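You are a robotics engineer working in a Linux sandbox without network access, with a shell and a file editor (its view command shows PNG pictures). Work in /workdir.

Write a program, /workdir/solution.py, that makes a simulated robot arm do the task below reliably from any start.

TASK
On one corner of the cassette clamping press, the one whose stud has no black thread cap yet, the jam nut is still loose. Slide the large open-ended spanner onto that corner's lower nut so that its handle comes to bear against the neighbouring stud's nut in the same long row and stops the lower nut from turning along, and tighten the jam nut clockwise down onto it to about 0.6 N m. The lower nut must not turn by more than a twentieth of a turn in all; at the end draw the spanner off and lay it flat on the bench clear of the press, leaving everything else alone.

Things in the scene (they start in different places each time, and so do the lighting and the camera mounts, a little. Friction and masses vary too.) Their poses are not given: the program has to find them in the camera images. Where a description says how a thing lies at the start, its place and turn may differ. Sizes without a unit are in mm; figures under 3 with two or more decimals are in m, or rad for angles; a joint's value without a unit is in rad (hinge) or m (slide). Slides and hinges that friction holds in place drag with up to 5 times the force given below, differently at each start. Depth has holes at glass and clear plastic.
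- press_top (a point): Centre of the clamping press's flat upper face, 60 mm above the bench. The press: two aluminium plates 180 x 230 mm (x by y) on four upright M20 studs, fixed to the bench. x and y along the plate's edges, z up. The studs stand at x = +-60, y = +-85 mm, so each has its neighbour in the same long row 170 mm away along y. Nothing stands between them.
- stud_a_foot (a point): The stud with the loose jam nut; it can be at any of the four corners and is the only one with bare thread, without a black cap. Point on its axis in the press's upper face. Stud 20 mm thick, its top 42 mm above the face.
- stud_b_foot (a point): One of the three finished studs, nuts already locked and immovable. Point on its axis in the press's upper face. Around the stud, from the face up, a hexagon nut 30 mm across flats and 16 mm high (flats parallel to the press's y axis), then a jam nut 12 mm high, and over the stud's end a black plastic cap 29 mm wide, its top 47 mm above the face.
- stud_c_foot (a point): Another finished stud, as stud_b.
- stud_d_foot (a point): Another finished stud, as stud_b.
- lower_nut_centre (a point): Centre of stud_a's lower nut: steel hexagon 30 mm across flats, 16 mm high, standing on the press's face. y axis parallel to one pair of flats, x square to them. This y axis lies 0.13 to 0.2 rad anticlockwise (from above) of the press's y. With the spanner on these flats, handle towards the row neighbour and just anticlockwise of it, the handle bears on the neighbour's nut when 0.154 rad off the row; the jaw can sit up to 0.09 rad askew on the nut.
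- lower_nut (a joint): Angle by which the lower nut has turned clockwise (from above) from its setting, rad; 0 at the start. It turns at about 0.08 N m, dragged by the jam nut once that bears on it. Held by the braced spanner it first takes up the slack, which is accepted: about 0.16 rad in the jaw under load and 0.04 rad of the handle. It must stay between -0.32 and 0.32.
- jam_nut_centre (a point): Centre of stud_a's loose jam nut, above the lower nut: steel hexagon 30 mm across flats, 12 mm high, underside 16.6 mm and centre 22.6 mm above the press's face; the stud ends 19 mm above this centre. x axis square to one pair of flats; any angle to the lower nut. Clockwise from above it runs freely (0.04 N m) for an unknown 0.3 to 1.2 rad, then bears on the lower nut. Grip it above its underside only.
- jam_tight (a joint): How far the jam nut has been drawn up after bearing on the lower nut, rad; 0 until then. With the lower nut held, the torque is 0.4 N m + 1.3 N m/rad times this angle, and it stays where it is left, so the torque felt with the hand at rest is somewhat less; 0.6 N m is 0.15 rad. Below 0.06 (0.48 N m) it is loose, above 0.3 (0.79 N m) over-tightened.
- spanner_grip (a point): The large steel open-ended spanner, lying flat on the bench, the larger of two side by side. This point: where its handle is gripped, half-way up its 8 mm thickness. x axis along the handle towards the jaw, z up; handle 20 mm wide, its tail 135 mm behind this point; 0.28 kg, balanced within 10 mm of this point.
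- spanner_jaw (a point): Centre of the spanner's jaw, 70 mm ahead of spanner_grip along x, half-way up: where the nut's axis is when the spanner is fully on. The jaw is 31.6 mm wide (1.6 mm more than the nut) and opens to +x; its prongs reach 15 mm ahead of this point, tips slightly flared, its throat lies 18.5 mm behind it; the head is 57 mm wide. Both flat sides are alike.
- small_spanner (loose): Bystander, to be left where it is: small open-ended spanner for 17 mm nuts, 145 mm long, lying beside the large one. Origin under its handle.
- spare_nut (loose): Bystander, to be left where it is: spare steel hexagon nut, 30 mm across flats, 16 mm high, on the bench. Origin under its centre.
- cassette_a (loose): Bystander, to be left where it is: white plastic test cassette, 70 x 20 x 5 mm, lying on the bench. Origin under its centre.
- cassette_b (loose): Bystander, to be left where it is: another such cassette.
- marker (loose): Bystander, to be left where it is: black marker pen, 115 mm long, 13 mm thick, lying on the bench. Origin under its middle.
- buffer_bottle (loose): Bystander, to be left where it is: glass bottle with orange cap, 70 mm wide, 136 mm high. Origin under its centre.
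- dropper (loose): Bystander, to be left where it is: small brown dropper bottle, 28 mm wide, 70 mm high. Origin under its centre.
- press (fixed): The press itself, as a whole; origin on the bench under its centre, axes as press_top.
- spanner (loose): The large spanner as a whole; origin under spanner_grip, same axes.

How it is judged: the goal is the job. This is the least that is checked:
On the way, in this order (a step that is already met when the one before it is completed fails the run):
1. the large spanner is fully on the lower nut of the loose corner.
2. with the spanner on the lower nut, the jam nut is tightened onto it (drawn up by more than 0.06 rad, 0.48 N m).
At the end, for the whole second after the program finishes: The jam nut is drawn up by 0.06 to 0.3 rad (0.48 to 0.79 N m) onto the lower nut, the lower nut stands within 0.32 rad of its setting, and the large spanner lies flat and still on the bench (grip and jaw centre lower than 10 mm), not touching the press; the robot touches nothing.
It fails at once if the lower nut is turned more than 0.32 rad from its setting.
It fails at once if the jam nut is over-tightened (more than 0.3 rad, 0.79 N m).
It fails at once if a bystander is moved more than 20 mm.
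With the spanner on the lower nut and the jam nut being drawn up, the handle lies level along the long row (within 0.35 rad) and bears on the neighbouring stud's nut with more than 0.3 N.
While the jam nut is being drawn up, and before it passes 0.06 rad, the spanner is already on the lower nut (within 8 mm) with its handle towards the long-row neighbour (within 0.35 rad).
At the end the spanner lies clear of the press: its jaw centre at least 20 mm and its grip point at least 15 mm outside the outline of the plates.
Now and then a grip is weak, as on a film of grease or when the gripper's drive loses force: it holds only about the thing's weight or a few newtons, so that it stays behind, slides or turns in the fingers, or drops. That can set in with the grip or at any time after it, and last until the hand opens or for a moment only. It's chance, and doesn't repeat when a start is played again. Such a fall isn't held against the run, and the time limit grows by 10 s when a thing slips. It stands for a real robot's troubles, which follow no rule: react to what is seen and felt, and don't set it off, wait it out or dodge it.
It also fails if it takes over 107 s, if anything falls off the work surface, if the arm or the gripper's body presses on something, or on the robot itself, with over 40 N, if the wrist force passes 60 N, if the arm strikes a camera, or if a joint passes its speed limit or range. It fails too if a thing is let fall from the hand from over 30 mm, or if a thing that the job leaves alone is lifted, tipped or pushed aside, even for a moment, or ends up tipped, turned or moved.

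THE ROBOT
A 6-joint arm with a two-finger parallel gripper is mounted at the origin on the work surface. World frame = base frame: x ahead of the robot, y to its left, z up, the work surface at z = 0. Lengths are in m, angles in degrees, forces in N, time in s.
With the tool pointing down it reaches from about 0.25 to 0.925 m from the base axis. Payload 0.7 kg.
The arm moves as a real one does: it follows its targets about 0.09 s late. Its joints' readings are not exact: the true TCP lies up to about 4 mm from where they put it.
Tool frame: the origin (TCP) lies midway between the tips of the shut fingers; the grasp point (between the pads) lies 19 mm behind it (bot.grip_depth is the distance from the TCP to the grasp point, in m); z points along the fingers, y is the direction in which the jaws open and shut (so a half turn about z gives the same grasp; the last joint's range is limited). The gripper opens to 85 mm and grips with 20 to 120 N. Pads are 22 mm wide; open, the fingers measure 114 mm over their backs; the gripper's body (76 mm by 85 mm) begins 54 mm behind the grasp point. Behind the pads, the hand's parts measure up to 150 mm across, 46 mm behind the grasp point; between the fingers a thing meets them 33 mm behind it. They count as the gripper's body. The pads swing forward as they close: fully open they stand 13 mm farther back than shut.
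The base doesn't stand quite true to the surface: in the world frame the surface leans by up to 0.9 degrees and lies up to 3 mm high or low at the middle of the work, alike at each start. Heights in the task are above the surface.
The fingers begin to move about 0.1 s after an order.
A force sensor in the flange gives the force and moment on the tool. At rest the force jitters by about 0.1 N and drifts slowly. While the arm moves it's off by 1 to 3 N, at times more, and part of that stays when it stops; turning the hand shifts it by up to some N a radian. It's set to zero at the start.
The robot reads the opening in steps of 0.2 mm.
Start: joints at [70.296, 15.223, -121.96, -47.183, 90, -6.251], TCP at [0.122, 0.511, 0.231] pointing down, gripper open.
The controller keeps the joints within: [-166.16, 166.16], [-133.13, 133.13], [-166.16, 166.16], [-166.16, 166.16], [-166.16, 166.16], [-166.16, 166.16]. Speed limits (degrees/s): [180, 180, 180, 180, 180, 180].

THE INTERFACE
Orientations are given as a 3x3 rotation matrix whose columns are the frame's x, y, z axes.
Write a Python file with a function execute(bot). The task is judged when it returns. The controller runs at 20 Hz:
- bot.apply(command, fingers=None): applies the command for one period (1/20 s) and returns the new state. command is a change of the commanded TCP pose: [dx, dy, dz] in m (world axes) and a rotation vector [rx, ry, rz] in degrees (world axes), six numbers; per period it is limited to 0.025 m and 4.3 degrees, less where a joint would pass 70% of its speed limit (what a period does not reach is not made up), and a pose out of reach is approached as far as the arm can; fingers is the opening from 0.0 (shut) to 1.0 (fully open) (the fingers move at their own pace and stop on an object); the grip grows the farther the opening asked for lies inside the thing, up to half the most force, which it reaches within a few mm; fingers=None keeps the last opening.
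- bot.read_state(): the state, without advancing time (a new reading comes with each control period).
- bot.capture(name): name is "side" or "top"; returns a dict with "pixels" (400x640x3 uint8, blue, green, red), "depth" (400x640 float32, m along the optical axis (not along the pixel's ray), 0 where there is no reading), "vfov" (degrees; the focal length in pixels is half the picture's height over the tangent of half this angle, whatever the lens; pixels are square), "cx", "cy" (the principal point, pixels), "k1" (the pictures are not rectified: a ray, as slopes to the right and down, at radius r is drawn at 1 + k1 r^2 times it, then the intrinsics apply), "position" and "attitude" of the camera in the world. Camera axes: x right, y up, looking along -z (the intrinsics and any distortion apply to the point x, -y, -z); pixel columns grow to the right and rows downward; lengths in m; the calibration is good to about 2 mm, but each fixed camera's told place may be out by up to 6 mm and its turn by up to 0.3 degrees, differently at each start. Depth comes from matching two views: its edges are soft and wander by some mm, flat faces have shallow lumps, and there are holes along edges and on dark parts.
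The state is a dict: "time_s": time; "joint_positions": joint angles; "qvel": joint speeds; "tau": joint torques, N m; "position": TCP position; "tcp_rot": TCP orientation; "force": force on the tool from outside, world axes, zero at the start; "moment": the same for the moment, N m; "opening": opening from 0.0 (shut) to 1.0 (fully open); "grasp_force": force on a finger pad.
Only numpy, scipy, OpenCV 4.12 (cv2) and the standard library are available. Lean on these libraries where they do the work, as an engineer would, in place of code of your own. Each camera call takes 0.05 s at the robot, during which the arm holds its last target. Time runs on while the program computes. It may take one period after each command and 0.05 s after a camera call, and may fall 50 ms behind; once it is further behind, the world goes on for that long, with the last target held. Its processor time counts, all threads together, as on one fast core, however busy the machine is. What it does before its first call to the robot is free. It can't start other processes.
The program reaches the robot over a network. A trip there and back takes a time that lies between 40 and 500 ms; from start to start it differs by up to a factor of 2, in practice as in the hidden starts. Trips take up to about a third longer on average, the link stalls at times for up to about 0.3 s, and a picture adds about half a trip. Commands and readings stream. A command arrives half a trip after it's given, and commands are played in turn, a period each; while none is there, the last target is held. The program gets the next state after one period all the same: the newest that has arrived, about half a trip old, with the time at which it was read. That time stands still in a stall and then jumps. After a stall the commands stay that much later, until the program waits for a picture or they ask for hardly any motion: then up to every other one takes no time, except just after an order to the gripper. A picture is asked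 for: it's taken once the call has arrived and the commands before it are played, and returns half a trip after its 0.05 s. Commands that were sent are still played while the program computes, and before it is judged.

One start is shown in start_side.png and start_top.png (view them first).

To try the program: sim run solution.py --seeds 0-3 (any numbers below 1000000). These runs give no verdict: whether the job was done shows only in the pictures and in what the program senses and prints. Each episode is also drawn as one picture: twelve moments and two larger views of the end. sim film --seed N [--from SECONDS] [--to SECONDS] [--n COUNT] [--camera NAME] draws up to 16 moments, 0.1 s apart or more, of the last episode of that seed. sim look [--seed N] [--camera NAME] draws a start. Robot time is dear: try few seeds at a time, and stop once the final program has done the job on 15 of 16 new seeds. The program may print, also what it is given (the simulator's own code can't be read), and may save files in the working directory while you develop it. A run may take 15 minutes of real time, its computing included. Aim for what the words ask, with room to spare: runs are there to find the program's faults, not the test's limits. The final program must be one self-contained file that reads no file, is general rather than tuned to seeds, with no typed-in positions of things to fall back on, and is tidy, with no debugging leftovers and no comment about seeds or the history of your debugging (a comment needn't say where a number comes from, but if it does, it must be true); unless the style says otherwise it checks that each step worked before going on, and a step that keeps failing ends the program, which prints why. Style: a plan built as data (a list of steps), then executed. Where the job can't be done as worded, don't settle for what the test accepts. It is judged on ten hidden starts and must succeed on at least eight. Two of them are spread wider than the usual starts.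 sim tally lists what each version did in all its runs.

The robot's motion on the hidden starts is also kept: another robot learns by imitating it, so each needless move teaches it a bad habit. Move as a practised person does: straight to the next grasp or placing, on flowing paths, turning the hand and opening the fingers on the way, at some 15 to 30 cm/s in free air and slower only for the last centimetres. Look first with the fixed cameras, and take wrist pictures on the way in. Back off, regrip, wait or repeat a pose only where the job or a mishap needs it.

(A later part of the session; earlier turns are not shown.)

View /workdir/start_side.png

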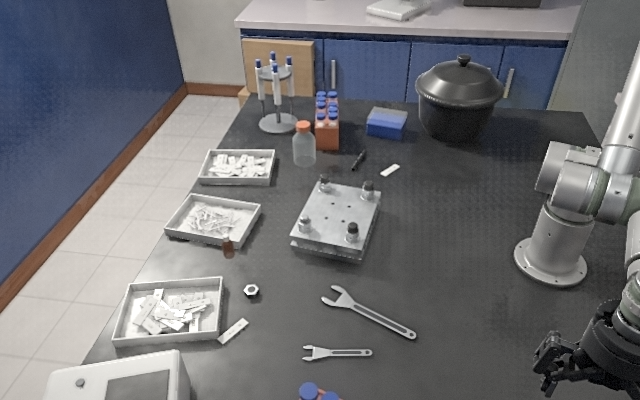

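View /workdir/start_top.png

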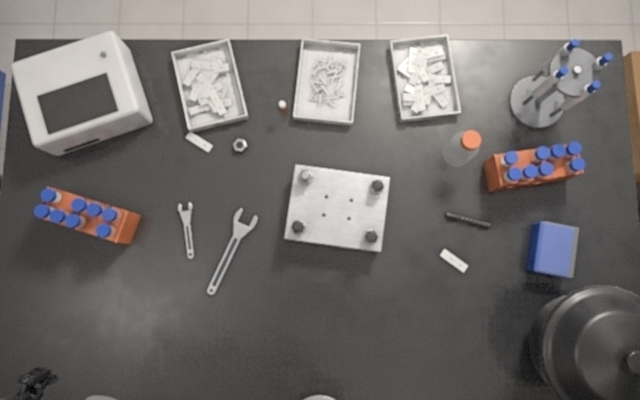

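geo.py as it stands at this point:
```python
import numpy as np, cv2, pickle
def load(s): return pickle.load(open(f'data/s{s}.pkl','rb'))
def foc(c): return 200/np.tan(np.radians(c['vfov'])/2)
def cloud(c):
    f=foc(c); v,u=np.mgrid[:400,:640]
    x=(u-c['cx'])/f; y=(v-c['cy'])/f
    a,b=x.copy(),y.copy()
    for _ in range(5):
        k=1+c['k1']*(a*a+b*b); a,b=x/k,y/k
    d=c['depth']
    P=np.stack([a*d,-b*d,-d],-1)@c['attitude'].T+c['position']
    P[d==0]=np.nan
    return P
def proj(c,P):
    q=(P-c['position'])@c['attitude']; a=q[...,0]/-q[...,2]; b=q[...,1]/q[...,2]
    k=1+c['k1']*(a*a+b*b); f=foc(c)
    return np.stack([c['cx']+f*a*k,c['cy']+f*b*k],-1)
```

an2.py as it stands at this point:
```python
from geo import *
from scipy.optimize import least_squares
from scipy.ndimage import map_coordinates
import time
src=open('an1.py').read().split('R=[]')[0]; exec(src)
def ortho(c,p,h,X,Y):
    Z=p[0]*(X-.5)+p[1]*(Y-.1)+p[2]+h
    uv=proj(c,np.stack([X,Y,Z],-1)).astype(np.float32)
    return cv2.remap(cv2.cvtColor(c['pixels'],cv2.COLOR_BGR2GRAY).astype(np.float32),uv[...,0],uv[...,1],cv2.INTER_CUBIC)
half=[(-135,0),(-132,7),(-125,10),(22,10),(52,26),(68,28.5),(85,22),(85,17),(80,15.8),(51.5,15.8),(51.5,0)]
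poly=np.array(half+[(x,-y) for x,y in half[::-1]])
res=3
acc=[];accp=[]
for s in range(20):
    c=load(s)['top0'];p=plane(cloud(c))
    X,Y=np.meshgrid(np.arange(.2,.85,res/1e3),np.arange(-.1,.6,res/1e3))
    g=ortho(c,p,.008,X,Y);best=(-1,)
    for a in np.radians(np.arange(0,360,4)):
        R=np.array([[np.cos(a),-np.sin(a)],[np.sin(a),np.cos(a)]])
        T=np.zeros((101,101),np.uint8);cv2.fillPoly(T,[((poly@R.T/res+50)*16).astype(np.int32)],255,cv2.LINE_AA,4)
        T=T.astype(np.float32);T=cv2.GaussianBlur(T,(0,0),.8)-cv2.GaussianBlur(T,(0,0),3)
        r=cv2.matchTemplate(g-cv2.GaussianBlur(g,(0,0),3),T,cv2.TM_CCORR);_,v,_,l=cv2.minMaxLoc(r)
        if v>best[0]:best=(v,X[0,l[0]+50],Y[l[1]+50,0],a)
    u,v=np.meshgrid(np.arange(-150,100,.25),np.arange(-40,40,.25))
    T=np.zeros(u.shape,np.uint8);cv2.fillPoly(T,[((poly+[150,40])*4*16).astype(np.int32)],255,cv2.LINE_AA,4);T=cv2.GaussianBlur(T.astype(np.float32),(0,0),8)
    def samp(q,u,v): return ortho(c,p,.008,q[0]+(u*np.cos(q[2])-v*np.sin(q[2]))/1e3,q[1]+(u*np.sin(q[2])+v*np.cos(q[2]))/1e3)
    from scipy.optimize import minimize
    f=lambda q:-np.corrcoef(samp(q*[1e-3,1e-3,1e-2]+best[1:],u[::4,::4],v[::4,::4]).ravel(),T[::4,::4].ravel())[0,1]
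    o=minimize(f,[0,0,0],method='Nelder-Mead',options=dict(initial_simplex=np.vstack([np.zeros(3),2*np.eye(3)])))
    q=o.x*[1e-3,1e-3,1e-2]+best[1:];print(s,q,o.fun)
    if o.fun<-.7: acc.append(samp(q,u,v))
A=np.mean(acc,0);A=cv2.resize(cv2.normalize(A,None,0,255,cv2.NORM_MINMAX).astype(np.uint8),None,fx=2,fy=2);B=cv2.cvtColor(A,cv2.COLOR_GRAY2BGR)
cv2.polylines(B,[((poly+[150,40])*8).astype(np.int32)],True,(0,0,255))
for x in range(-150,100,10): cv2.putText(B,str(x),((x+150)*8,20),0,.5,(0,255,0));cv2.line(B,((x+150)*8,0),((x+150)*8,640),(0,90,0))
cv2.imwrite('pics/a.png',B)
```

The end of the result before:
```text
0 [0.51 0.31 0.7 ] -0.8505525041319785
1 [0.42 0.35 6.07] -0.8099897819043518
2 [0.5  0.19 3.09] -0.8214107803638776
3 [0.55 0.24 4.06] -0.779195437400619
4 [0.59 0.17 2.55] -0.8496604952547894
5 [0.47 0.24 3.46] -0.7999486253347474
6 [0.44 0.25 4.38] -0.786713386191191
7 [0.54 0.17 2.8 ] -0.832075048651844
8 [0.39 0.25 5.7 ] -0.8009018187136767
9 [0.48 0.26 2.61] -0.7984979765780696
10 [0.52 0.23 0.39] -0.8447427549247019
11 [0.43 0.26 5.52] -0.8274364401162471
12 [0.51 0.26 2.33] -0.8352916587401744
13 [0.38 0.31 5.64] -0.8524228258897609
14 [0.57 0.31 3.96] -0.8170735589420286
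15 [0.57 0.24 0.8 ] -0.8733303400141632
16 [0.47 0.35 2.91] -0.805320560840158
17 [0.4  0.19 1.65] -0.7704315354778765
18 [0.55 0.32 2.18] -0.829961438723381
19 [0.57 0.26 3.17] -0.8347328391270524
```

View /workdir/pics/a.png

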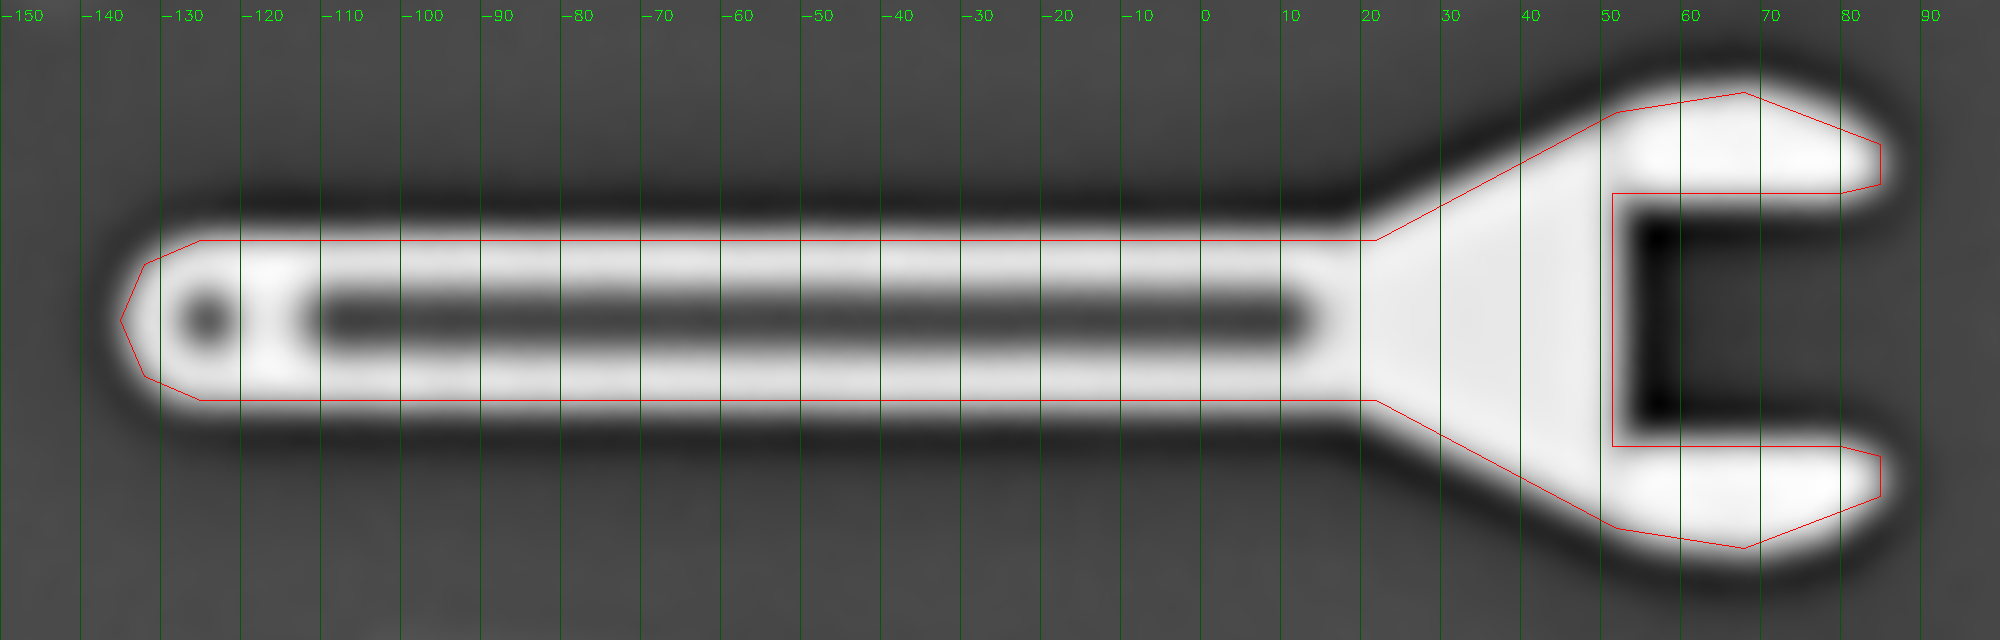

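```bash
cd /workdir; cat > an3.py <<'E'
exec(open('an2.py').read().split('half=')[0])
from scipy.optimize import minimize
out=[]
for n in('top0','side0'):
  acc=[]
  for s in range(20):
    c=load(s)[n];P=cloud(c);p=plane(P)
    h=P[...,2]-(p[0]*(P[...,0]-.5)+p[1]*(P[...,1]-.1)+p[2])
    m=((abs(h-.06)<.008)&(abs(P[...,1])<.25)&(P[...,0]>.3)&(P[...,0]<.8)).astype(np.uint8)
    k,l,st,_=cv2.connectedComponentsWithStats(cv2.morphologyEx(m,cv2.MORPH_OPEN,np.ones((3,3))))
    m=l==1+np.argmax(st[1:,4])
    rc=cv2.minAreaRect((P[m][:,:2]*1000).astype(np.float32))
    q0=np.array([rc[0][0]/1e3,rc[0][1]/1e3,np.radians((rc[2]+45)%90-45)])
    def samp(q,u,v): return ortho(c,p,.06,q[0]+(u*np.cos(q[2])-v*np.sin(q[2]))/1e3,q[1]+(u*np.sin(q[2])+v*np.cos(q[2]))/1e3)
    u,v=np.meshgrid(np.arange(-110,110.1,1),np.arange(-135,135.1,1))
    T=cv2.GaussianBlur((np.clip(90.5-abs(u),0,1)*np.clip(115.5-abs(v),0,1)).astype(np.float32),(0,0),1.5)
    hp=lambda g:g-cv2.GaussianBlur(g,(0,0),4)
    T=hp(T)
    f=lambda q:-np.corrcoef(hp(samp(q*[1e-3,1e-3,1e-2]+q0,u,v)).ravel(),T.ravel())[0,1]
    o=minimize(f,[0,0,0],method='Nelder-Mead',options=dict(initial_simplex=np.vstack([np.zeros(3),2*np.eye(3)])))
    print(n,s,o.x,o.fun)
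    u,v=np.meshgrid(np.arange(-110,110.1,.25),np.arange(-135,135.1,.25))
    acc.append(samp(o.x*[1e-3,1e-3,1e-2]+q0,u,v))
  A=np.mean(acc,0);out.append(A)
  for sx in(-1,1):
    for sy in(-1,1):
        w=(abs(u-sx*22)<14)&(abs(v-sy*28)<14);t=np.where(w,np.clip(np.median(A[w])-15-A,0,None),0);print((t*u).sum()/t.sum(),(t*v).sum()/t.sum())
cv2.imwrite('pics/a.png',np.hstack(out))
E
python3 an3.py
```

View /workdir/pics/a.png

```text
top0 0 [-1.01 -0.82  1.26] -0.772112016987587
top0 1 [ 0.33 -0.46  2.08] -0.8254422003008874
top0 2 [1.89 1.29 1.22] -0.7920296184350025
top0 3 [-0.23 -1.44 -1.41] -0.7860133233236367
top0 4 [-1.88 -0.9   3.33] -0.7171765170677102
top0 5 [ 0.64 -1.35 -3.  ] -0.8206710077659937
top0 6 [-1.82 -1.26  1.2 ] -0.8158694740835825
top0 7 [0.84 0.52 1.34] -0.7915763739890068
top0 8 [0.31 0.97 0.52] -0.7923388832747975
top0 9 [ 0.77 -0.39  2.7 ] -0.7901482018271294
top0 10 [-1.04 -0.98 -0.18] -0.8042670957911527
top0 11 [ 0.5  -0.52 -0.11] -0.7477435216037653
top0 12 [-0.28 -2.63 -1.97] -0.7793245355113015
top0 13 [-0.82  0.92 -0.54] -0.8253237150153733
top0 14 [-0.13 -0.72  1.1 ] -0.778385223345692
top0 15 [-0.54 -0.47  0.52] -0.8179442412031109
top0 16 [-0.94 -1.49 -0.74] -0.800141306237057
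top0 17 [-1.9  -0.61  1.63] -0.8184886812981864
top0 18 [-2.88  0.03  4.  ] -0.6619368395048908
top0 19 [-0.18  0.52  1.97] -0.8204300765824537
-21.571389418302267 -30.18019588772093
-21.651496555436864 29.812679444002843
22.372180672937482 -30.15396023659924
22.403518012275683 29.894142279268063
side0 0 [1.78 1.25 1.36] -0.5234504861454043
side0 1 [ 0.91 -0.19 -0.19] -0.6044231400023612
side0 2 [2.09 1.88 1.96] -0.5913031313016455
side0 3 [ 1.35  2.11 -1.26] -0.6198179743349824
side0 4 [2.02 0.43 2.79] -0.5447942828465113
side0 5 [-0.72  1.85 -1.29] -0.5975921176981565
side0 6 [2.05 0.49 0.78] -0.6286893214619977
side0 7 [0.62 0.39 0.82] -0.6607817385713538
side0 8 [-0.28 -0.88  1.86] -0.6300122280184545
side0 9 [ 0.95 -1.51 -2.38] -0.49319038015520905
side0 10 [2.32 2.7  0.29] -0.5340582475600848
side0 11 [0.41 1.31 1.8 ] -0.4308476213302553
side0 12 [-0.98 -1.61 -0.34] -0.517465491229781
side0 13 [-0.34  1.13 -1.47] -0.6650398638555779
side0 14 [1.04 0.41 0.05] -0.6413229578721188
side0 15 [ 1.76 -0.73  2.58] -0.6095983202909523
side0 16 [ 2.26  1.74 -2.13] -0.5879198872390443
side0 17 [2.62 0.14 1.47] -0.45722406499440643
side0 18 [0.06 1.11 0.34] -0.6111193000242497
side0 19 [ 1.05 -1.36 -0.48] -0.6443221409504526
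-21.795602805785364 -32.49821273533949
-21.73073944729407 27.517756831119605
22.222428739051264 -32.31975236717506
22.2087566310179 27.636957911885347
[ WARN:0@17.576] global loadsave.cpp:1063 imwrite_ Unsupported depth image for selected encoder is fallbacked to CV_8U.
```

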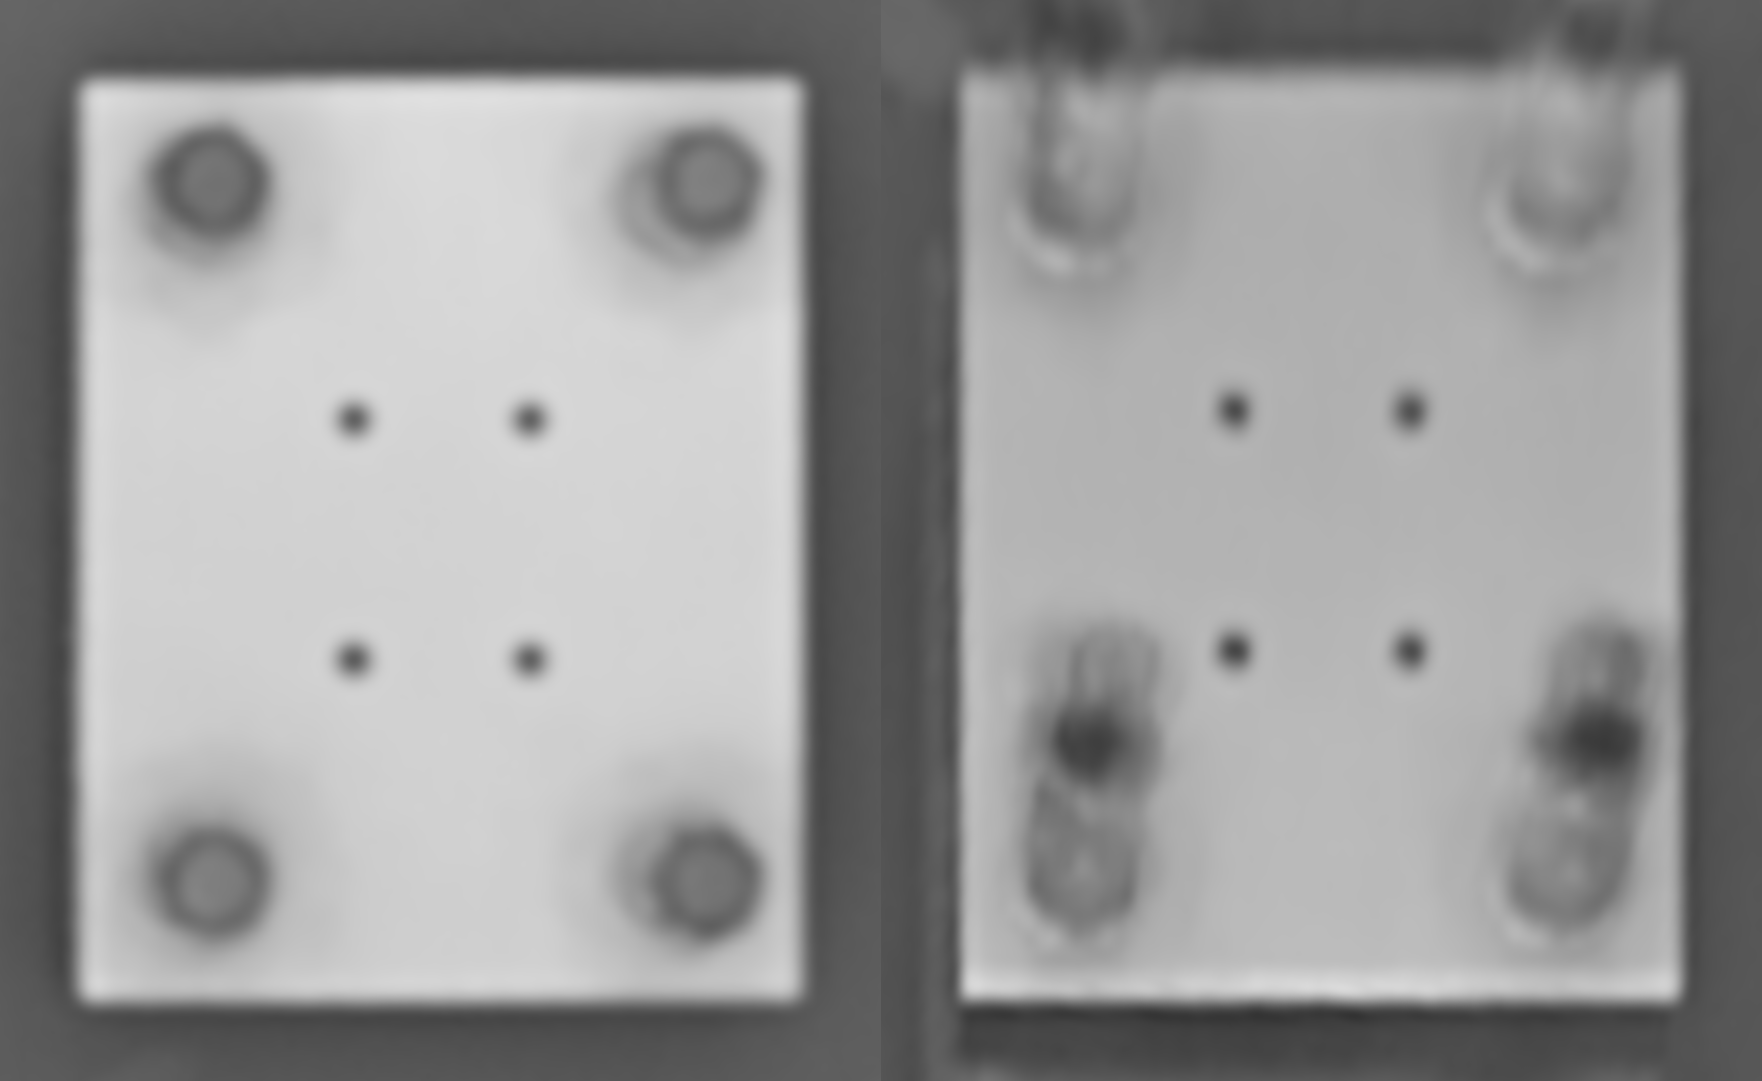

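```bash
cd /workdir; cat > vis.py <<'E'
import cv2
import numpy as np
from scipy.spatial.transform import Rotation

cv2.setNumThreads(1)
MM = 0.001

FACE = 60 * MM                      # press face above the bench
PLATE = np.array([90, 115]) * MM    # half sizes
STUDS = np.array([(60, 85), (60, -85), (-60, 85), (-60, -85)]) * MM
HOLES = np.array([(22, 30), (22, -30), (-22, 30), (-22, -30)]) * MM
THICK = 8 * MM
HALF_OUTLINE = [(-135, 0), (-132, 7), (-125, 10), (19, 10), (52, 26), (60, 28.5), (70, 28.5),
                (80, 25), (85, 21), (85, 17.5), (80, 15.8), (51.5, 15.8)]
OUTLINE = np.array(HALF_OUTLINE + [(x, -y) for x, y in HALF_OUTLINE[:0:-1]]) * MM

class Fault(Exception):
    pass

def wrap(a, period=2 * np.pi):
    return (a + period / 2) % period - period / 2

def unit(a):
    return np.array([np.cos(a), np.sin(a)])

def place(pose, points):
    c, s = unit(pose[2])
    return np.asarray(points) @ np.array([[c, s], [-s, c]]) + pose[:2]

def compose(a, b):
    return np.r_[place(a, b[:2]), a[2] + b[2]]

def inverse(a):
    return np.r_[place(np.r_[0, 0, -a[2]], -a[:2]), -a[2]]

def grid(xs, ys, step):
    return np.stack(np.meshgrid(np.arange(xs[0], xs[1] + step / 2, step),
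                                np.arange(ys[0], ys[1] + step / 2, step)), -1)

def band(image, fine, coarse):
    image = np.float32(image)
    return cv2.GaussianBlur(image, (0, 0), fine) - cv2.GaussianBlur(image, (0, 0), coarse)

class Camera:
    def __init__(self, shot):
        self.origin, self.axes = np.array(shot["position"]), np.array(shot["attitude"])
        rows, cols = shot["depth"].shape
        f = rows / 2 / np.tan(np.radians(shot["vfov"]) / 2)
        self.focal, self.centre, self.k1 = f, np.array([shot["cx"], shot["cy"]]), shot["k1"]
        drawn = (grid((0, cols - 1), (0, rows - 1), 2) - self.centre) / f
        slopes = drawn
        for _ in range(2):
            slopes = drawn / (1 + self.k1 * (slopes ** 2).sum(-1, keepdims=True))
        self.rays = np.dstack([slopes[..., 0], -slopes[..., 1], -np.ones(slopes.shape[:2])])

    def cloud(self, shot):
        depth = shot["depth"][::2, ::2]
        points = (self.rays * depth[..., None]) @ self.axes.T + self.origin
        points[depth == 0] = -1
        return points

    def pixels(self, points):
        q = (points - self.origin) @ self.axes
        slopes = q[..., :2] * [1, -1] / -q[..., 2:]
        return self.centre + self.focal * slopes * (1 + self.k1 * (slopes ** 2).sum(-1, keepdims=True))

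    def plan_view(self, shot, xy, z):
        uv = np.float32(self.pixels(np.dstack([xy, np.broadcast_to(z, xy.shape[:2])])))
        grey = np.float32(cv2.cvtColor(shot["pixels"], cv2.COLOR_BGR2GRAY))
        return cv2.remap(grey, uv, None, cv2.INTER_CUBIC, borderMode=cv2.BORDER_REPLICATE)

    def move(self, rotation, shift):
        self.origin, self.axes = rotation @ self.origin + shift, rotation @ self.axes

def fit_bench(cloud):
    p = cloud[::2, ::2].reshape(-1, 3)
    reach = np.hypot(p[:, 0], p[:, 1])
    p = p[(reach > 0.2) & (reach < 0.8) & (p[:, 0] > 0.15) & (abs(p[:, 2]) < 0.04)]
    a = np.c_[p[:, :2], np.ones(len(p))]
    near = abs(p[:, 2] - np.median(p[:, 2])) < 12 * MM
    for tolerance in (8, 6, 5, 5):
        plane = np.linalg.lstsq(a[near], p[near, 2], rcond=None)[0]
        near = abs(a @ plane - p[:, 2]) < tolerance * MM
    return plane

def tilt_of(plane):
    return Rotation.from_rotvec([plane[1], -plane[0], 0]).as_matrix()

class Pattern:
    def __init__(self, xs, ys, paint):
        self.xy = grid(xs, ys, MM)
        fine = paint(grid(np.add(xs, [-MM / 3, MM / 3]), np.add(ys, [-MM / 3, MM / 3]), MM / 3))
        self.shade = cv2.resize(np.float32(fine), self.xy.shape[1::-1], interpolation=cv2.INTER_AREA)

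    def align(self, camera, shot, pose, z, mask=None):
        model = band(self.shade, 1.8, 4)
        for _ in range(2):
            seen = band(camera.plan_view(shot, place(pose, self.xy), z), 0.7, 4)
            try:
                score, w = cv2.findTransformECC(seen, model, np.eye(2, 3, dtype=np.float32), cv2.MOTION_EUCLIDEAN,
                                            (3, 25, 1e-4), None if mask is None else np.uint8(mask), 1)
            except cv2.error:
                return pose, 0.0
            corner = np.r_[self.xy[0, 0], 0]
            warp = np.r_[w[:, 2] * MM, np.arctan2(w[1, 0], w[0, 0])]
            pose = compose(pose, compose(corner, compose(inverse(warp), inverse(corner))))
        return pose, score

def paint_press(xy):
    return (abs(xy) < PLATE).all(-1) & (np.linalg.norm(abs(xy) - HOLES[0], axis=-1) > 4 * MM)

def paint_spanner(xy):
    image = np.zeros(xy.shape[:2], np.uint8)
    step = xy[0, 1, 0] - xy[0, 0, 0]
    cv2.fillPoly(image, [np.int32(np.round((OUTLINE - xy[0, 0]) / step * 16))], 1, shift=4)
    x, y = xy[..., 0] / MM, xy[..., 1] / MM
    image[((abs(y) < 4) & (x > -111) & (x < 13.5)) | (np.hypot(x + 124, y) < 3.8)] = 0
    return image

PRESS = Pattern((-0.102, 0.102), (-0.127, 0.127), paint_press)
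SPANNER = Pattern((-0.150, 0.100), (-0.042, 0.042), paint_spanner)

def rough_press(cloud):
    level = np.uint8(abs(cloud[..., 2] - FACE) < 10 * MM)
    count, labels = cv2.connectedComponents(cv2.morphologyEx(level, cv2.MORPH_OPEN, np.ones((3, 3))))
    best, misfit = None, 40
    for label in range(1, count):
        centre, size, angle = cv2.minAreaRect(np.float32(cloud[labels == label][:, :2] / MM))
        error = np.linalg.norm(np.sort(size) - 2 * PLATE / MM)
        if error < misfit:
            best, misfit = np.r_[np.multiply(centre, MM), wrap(np.radians(angle + 90 * (size[0] > size[1])), np.pi)], error
    if best is None:
        raise Fault("the press is not in view")
    return best

def search_spanner(camera, shot, z, xs=(0.1, 0.85), ys=(-0.5, 0.6)):
    step, half = 4 * MM, 36
    xy = grid(xs, ys, step)
    seen = band(np.log(camera.plan_view(shot, xy, z).clip(0) + 20), 0.5, 2.5).clip(-0.25, 0.25)
    model = band(cv2.GaussianBlur(SPANNER.shade, (0, 0), 2), 2, 10)
    window = grid((-half * step, half * step), (-half * step, half * step), step)
    found = []
    for angle in np.radians(np.arange(0, 360, 5)):
        uv = np.float32((place(np.r_[0, 0, -angle], window) - SPANNER.xy[0, 0]) / MM)
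        response = cv2.filter2D(seen, -1, cv2.remap(model, uv, None, cv2.INTER_LINEAR))
        _, peak, _, (col, row) = cv2.minMaxLoc(response)
        found.append((peak, *xy[row, col], angle))
    found = np.array(sorted(found, reverse=True))
    return max((SPANNER.align(camera, shot, f[1:], z) for f in found[:4]), key=lambda r: r[1])
E
cat > an4.py <<'E'
from vis import *
from geo import load
import time
np.set_printoptions(precision=2,suppress=True,linewidth=200)
u=np.array([1e3,1e3,57.3]);D=[]
for s in range(20):
    d=load(s);r=[];t=time.process_time()
    for n in('top0','side0'):
        sh=d[n];c=Camera(sh);pl=fit_bench(c.cloud(sh));T=tilt_of(pl)
        c.move(T.T,-T.T@[0,0,pl[2]])
        p=rough_press(c.cloud(sh))
        xy=PRESS.xy
        m=None if n=='top0' else np.linalg.norm(abs(xy)-HOLES[0],axis=-1)<11*MM
        if n=='top0':
            p,sc=PRESS.align(c,sh,p,FACE,m)
            sp,ss=search_spanner(c,sh,THICK);p0=p;sp0=sp
            br=[c.plan_view(sh,place(p,grid((-.006,.006),(-.006,.006),.002)+q),FACE+.044).mean() for q in STUDS]
            ph,sch=PRESS.align(c,sh,p,FACE,np.linalg.norm(abs(xy)-HOLES[0],axis=-1)<11*MM)
        else:
            p[2]=p0[2]
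            p,sc=PRESS.align(c,sh,p,FACE,m)
            sp,ss=SPANNER.align(c,sh,compose(np.r_[p[:2],p0[2]],compose(inverse(p0),sp0)),THICK)
        r+=[sc,ss]
    D.append(np.r_[(p-p0)*u,(sp-sp0)*u,(ph-p0)*u])
    print(s,np.array(r),D[-1],np.array(br).astype(int),round(time.process_time()-t,2))
print(np.mean(D,0),np.std(D,0))
E
python3 an4.py
```

```text
0 [0.83 0.94 0.96 0.  ] [-5.66 -5.94  0.67 -5.66 -5.94  0.    0.13 -0.21 -0.03] [ 86 176  88  94] 0.37
1 [0.87 0.95 0.   0.88] [  3.37 -10.32   0.     4.34 -11.2   -0.11   0.09   0.07  -0.07] [ 97  94 171  82] 0.34
2 [0.84 0.89 0.92 0.77] [ 2.7   4.19  0.09  1.92  6.39  0.21  0.01 -0.79  0.08] [ 87  78  85 161] 0.33
3 [0.85 0.96 0.94 0.9 ] [-1.52  7.53  0.09 -1.1   7.69  0.01  0.14 -0.3   0.07] [ 86 150  79  78] 0.34
4 [0.77 0.95 0.95 0.9 ] [ 5.67  1.68  0.49  2.27  3.13  0.36  0.88 -0.18 -0.21] [ 99 100 188 102] 0.35
5 [0.88 0.93 0.95 0.  ] [ 2.97 -0.96  0.47  2.97 -0.96  0.    0.24 -0.43  0.05] [ 83  83 160  84] 0.37
6 [0.87 0.95 0.96 0.9 ] [ 2.69  2.81 -0.27  3.43  6.68 -0.27  0.44 -0.02 -0.1 ] [175 109 107 117] 0.36
7 [0.84 0.95 0.96 0.84] [ 3.28  0.77 -0.01  3.65  2.85  0.24 -0.38  0.09  0.31] [ 92  86 173  79] 0.37
8 [0.85 0.89 0.98 0.93] [-3.15 -3.42  0.29 -3.82 -2.28  0.1   0.2  -0.12  0.26] [192  98  90  99] 0.34
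9 [0.85 0.95 0.94 0.92] [-2.95  2.51  0.32 -5.63  3.2   0.43  0.04  0.01  0.06] [ 86 171  90  84] 0.34
10 [0.85 0.96 0.94 0.85] [-0.89 10.74  0.49 -2.73 10.2   0.28  0.14  0.1  -0.22] [ 97 174 104 102] 0.34
11 [0.81 0.87 0.95 0.93] [12.12  2.73  0.23 12.38  1.92  0.16  0.33 -0.06  0.2 ] [ 98 102  96 202] 0.36
12 [0.83 0.96 0.81 0.93] [ 4.71 -2.72  0.84  0.76 -0.66  0.57  0.16  0.48  0.15] [187  99  88  96] 0.36
13 [0.86 0.93 0.96 0.92] [-7.01 -0.2   0.44 -7.58  0.86  0.12  0.17 -0.44  0.25] [102  89 203  93] 0.35
14 [0.82 0.92 0.97 0.89] [ 5.13 -5.57 -0.03  5.28 -5.23  0.11  0.    0.05  0.14] [197 115  91  98] 0.35
15 [0.86 0.94 0.96 0.84] [-3.07 -4.46 -0.07 -2.18 -2.03 -0.13 -0.12  0.31  0.01] [114 241 111 128] 0.35
16 [0.85 0.87 0.42 0.  ] [29.7  -6.72 -0.62 29.7  -6.72  0.    0.1   0.45  0.  ] [ 97 189  93 112] 0.41
17 [0.88 0.95 0.93 0.86] [ 5.54 -0.96  0.02  5.76 -1.74  0.05  0.1  -0.16  0.08] [ 94  90 163  97] 0.35
18 [0.71 0.88 0.96 0.91] [-0.34  1.08 -0.03 -2.17  1.14 -0.14  1.16  0.29 -0.34] [ 87 100  95 196] 0.39
19 [0.87 0.93 0.   0.41] [ 1.3  -1.5   0.    3.31 11.47 -1.33  0.    0.43 -0.01] [104 103 178 119] 0.34
[ 2.73 -0.44  0.17  2.25  0.94  0.03  0.19 -0.02  0.03] [7.59 4.86 0.33 7.82 5.67 0.37 0.32 0.32 0.16]
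```

```bash
cd /workdir; cat > e1_body.py <<'E'
import pickle
np.set_printoptions(precision=2,suppress=True,linewidth=200)
DT=.05
class Arm:
    def __init__(s,bot,T):
        s.bot=bot;s.T=T;s.st=bot.read_state();s.q=s.meas();s.R=s.st['tcp_rot'];s.log=[];s.tag=''
    def meas(s):
        x=s.T.T@s.st['tcp_rot'][:,0]
        return np.r_[s.T.T@s.st['position'],np.arctan2(x[1],x[0])]
    def send(s,q,f=None):
        c,n=unit(q[3]);R=s.T@np.array([[c,n,0],[n,-c,0],[0,0,-1]])
        s.st=s.bot.apply(np.r_[s.T@(q[:3]-s.q[:3]),Rotation.from_matrix(R@s.R.T).as_rotvec(degrees=True)],None if f is None else f/.085)
        s.q=np.array(q);s.R=R
        s.log.append((s.tag,s.st['time_s'],s.q,s.meas(),s.st['force'],s.st['moment'],s.st['opening']*85,s.st['grasp_force'],s.st['joint_positions']))
    def go(s,q,T,f=None):
        q0=s.q.copy();n=int(T/DT)
        for i in range(1,n+1):
            t=i/n;s.send(q0+(np.array(q)-q0)*(t*t*(3-2*t)),f)
    def wait(s,T,f=None): s.go(s.q,T,f)
def execute(bot):
    sh={n:bot.capture(n) for n in('top','side')}
    c=Camera(sh['top']);pl=fit_bench(c.cloud(sh['top']));T=tilt_of(pl)
    c.move(T.T,-T.T@[0,0,pl[2]])
    p,_=PRESS.align(c,sh['top'],rough_press(c.cloud(sh['top'])),FACE)
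    sp,_=search_spanner(c,sh['top'],THICK)
    br=[c.plan_view(sh['top'],place(p,grid((-.006,.006),(-.006,.006),.002)+q),FACE+.044).mean() for q in STUDS]
    A=STUDS[np.argmax(br)]
    hd=p[2]+np.sign(A[1])*np.pi/2+.18
    a=Arm(bot,T);z0=pl[2]
    best=min(((abs(g-1.33)+2*abs(h-g),g,h) for k in range(-3,3) for m in (-1,0,1) for g,h in [(sp[2]+k*np.pi,hd+k*np.pi+2*np.pi*m)] if abs(g-.35)<2.7 and abs(h+.25)<2.7))
    g,h=best[1:]
    a.go([*sp[:2],z0+.06,g],2.5,.044);a.go([*sp[:2],z0+.015,g],.8);a.wait(.7)
    f0=a.st['force'];a.tag='touch'
    while a.st['force'][2]-f0[2]<4 and a.q[2]>-.03: a.send(a.q-[0,0,.0002,0])
    zt=a.meas()[2];a.wait(.8);print('touch',zt,z0,a.q[2],a.meas()[2],a.st['force']-f0)
    a.tag='close';a.go([*sp[:2],zt+.004,g],.3);a.wait(1.5,0.)
    out={'sh':sh}
    out['grasp']=({n:bot.capture(n) for n in('top','side')},a.meas())
    a.tag='lift';a.go([*sp[:2],zt+.14,g],1.2);a.wait(.8)
    xy=place(p,A)-unit(hd)*.115
    a.tag='carry';a.go([*xy,zt+.14,h],2.5);a.go([*xy,zt+.074,h],1);a.wait(.8)
    out['hover']=({n:bot.capture(n) for n in('top','side')},a.meas())
    a.tag='touch2';f0=a.st['force']
    while a.st['force'][2]-f0[2]<5 and a.q[2]>.03: a.send(a.q-[0,0,.0002,0])
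    z2=a.meas()[2];a.wait(.8);print('touch',z2-zt,a.q[2],a.meas()[2],a.st['force']-f0)
    a.go([*xy,z2+.003,h],.3);a.wait(.8)
    out['low']=({n:bot.capture(n) for n in('top','side')},a.meas())
    a.tag='insert';f0=a.st['force']
    for i in range(220):
        a.send(a.q+np.r_[unit(hd)*.0003,0,0])
        if np.linalg.norm((a.st['force']-f0)[:2])>5:break
    a.wait(1);print('ins',(a.meas()[:2]-xy)@unit(hd))
    out['in']=({n:bot.capture(n) for n in('top','side')},a.meas())
    out.update(log=a.log,p=p,sp=sp,hd=hd,A=A,pl=pl)
    k=int(abs(sh['top']['position'][0])*1e6);print('key',k)
    pickle.dump(out,open(f'data/e{k}.pkl','wb'))
E
cat vis.py e1_body.py > e1.py; sim run e1.py --seeds 0,1,4,8 | tee run.log
cat > ren.py <<'E'
import re,os,sys
t=open('run.log').read()
for b in t.split('\nseed ') :
    b=b.replace('seed ','',1) if b.startswith('seed') else b
    m=re.search(r'key (\d+)',b)
    if m and os.path.exists(f'data/e{m[1]}.pkl'): os.rename(f'data/e{m[1]}.pkl',f'data/r{int(b.split(":")[0])}.pkl')
E
python3 ren.py; ls data pics
```

```text
seed 0: ran (30.7 s, 0.21 s of it while the program computed)
  peaks (forces smoothed over 0.04 s; joint_speed as a share of its limit): {'wrist_N': 20.48, 'joint_speed': 0.26}
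  printed:
    touch -0.013269225501565817 -0.010517782932891124 -0.014917782932891135 -0.013333774231169786 [-10.91  -7.3   16.34]
    touch 0.07405634828381015 0.05793077449843419 0.06064615645107712 [-7.91 -0.3  10.6 ]
    ins 0.024305041461026296
    key 359794
seed 1: ran (33.53 s, 0.23 s of it while the program computed)
  peaks (forces smoothed over 0.04 s; joint_speed as a share of its limit): {'wrist_N': 19.62, 'joint_speed': 0.57}
  printed:
    touch -0.013922539495003935 -0.008825838041444928 -0.015425838041444939 -0.013966658189414012 [-10.71  -6.27  16.62]
    touch 0.066493049054331 0.050677460504996115 0.052487132756781275 [-2.94  1.44 11.66]
    ins 0.036641982522528614
    key 342015
seed 4: ran (31.11 s, 0.23 s of it while the program computed)
  peaks (forces smoothed over 0.04 s; joint_speed as a share of its limit): {'wrist_N': 17.25, 'joint_speed': 0.44}
  printed:
    touch -0.012066096717028863 -0.0141347370023248 -0.013734737002324813 -0.012107457792653488 [-10.55  -0.01  12.8 ]
    touch 0.0636762031914362 0.049733903282971205 0.051573908868953244 [-2.62  0.74 11.94]
    ins 0.028050824479136503
    key 343027
seed 8: ran (39.59 s, 0.23 s of it while the program computed)
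  peaks (forces smoothed over 0.04 s; joint_speed as a share of its limit): {'wrist_N': 31.9, 'joint_speed': 0.58}
  printed:
    touch -0.012016906608131895 -0.007673778286032403 -0.013873778286032411 -0.012098701403607559 [-16.9   -6.71  26.48]
    touch 0.06284223985337856 0.04838309339186819 0.050768689059611516 [-1.56 -0.34 11.96]
    ins 0.05830479737924186
    key 374019
seed 0 drawn, picture: /workdir/pics/film_24_0.png
seed 1 drawn, picture: /workdir/pics/film_24_1.png
seed 4 drawn, picture: /workdir/pics/film_24_4.png
seed 8 drawn, picture: /workdir/pics/film_24_8.png
4 run
data:
r0.pkl
r1.pkl
r4.pkl
r8.pkl
s0.pkl
s1.pkl
s10.pkl
s11.pkl
s12.pkl
s13.pkl
s14.pkl
s15.pkl
s16.pkl
s17.pkl
s18.pkl
s19.pkl
s2.pkl
s3.pkl
s4.pkl
s5.pkl
s6.pkl
s7.pkl
s8.pkl
s9.pkl

pics:
a.png
all.png
b.png
film_24_0.png
film_24_1.png
film_24_4.png
film_24_8.png
```

View /workdir/pics/film_24_0.png

```bash
cd /workdir; python3 -c "import matplotlib; print(matplotlib.__version__)"; cat > v1.py <<'E'
from geo import *
rows=[]
for s in (0,1,4,8):
    d=pickle.load(open(f'data/r{s}.pkl','rb'));r=[]
    for k in('low','in'):
      for n in('top','side'):
        c=d[k][0][n];u,v=proj(c,np.r_[d['p'][:2],.07]).astype(int)
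        r.append(cv2.resize(c['pixels'][v-80:v+80,u-80:u+80],None,fx=3,fy=3,interpolation=cv2.INTER_CUBIC))
    rows.append(np.hstack(r))
cv2.imwrite('pics/a.png',np.vstack(rows))
E
python3 v1.py
```

View /workdir/pics/a.png

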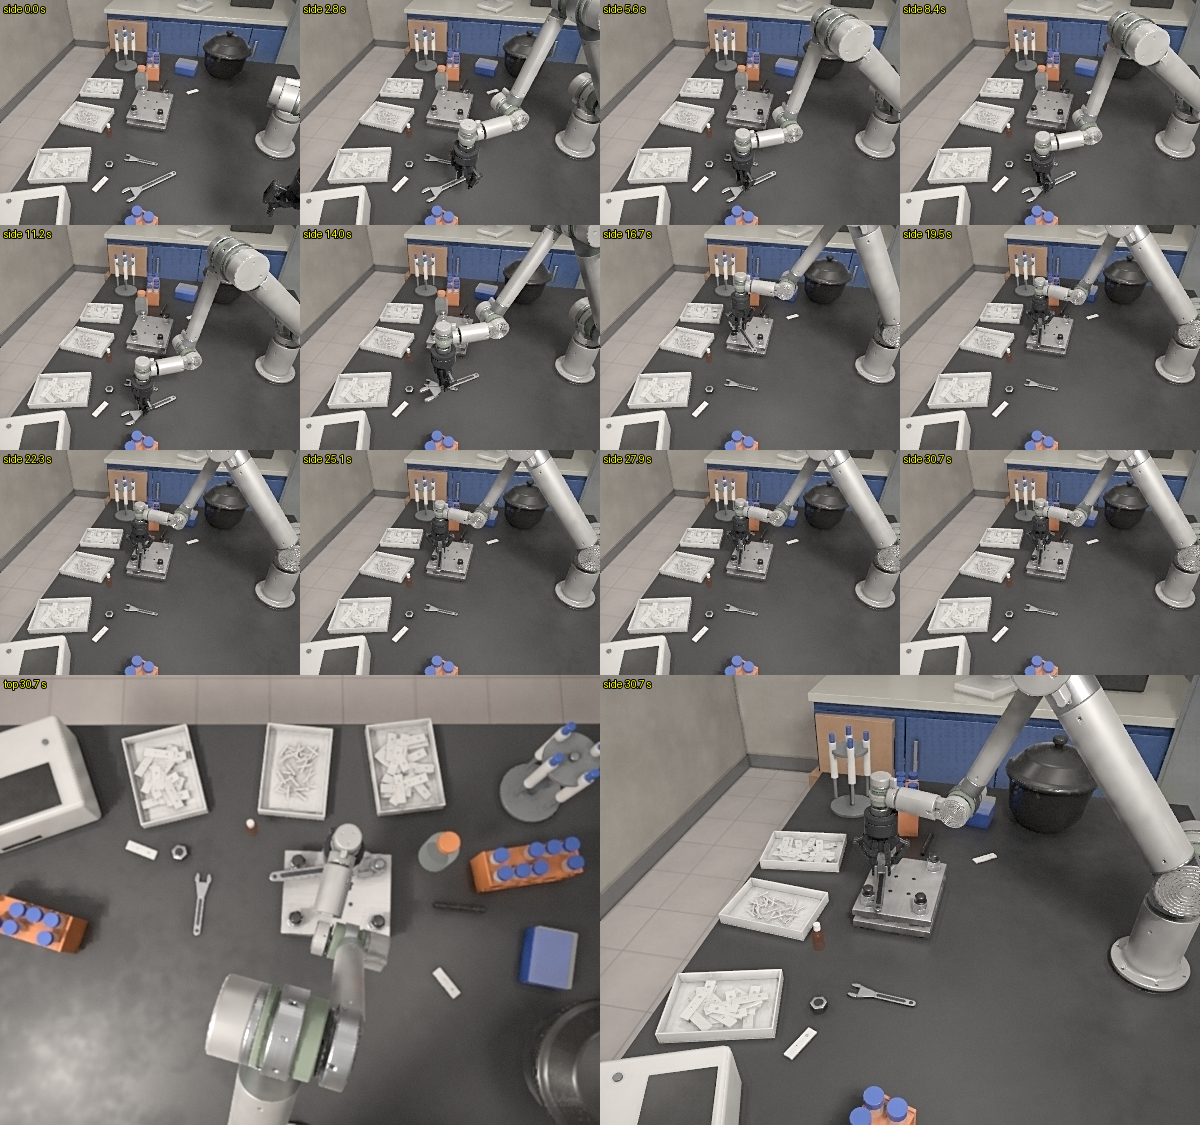

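```text
Traceback (most recent call last):
  File "<string>", line 1, in <module>
    import matplotlib; print(matplotlib.__version__)
    ^^^^^^^^^^^^^^^^^
ModuleNotFoundError: No module named 'matplotlib'
```

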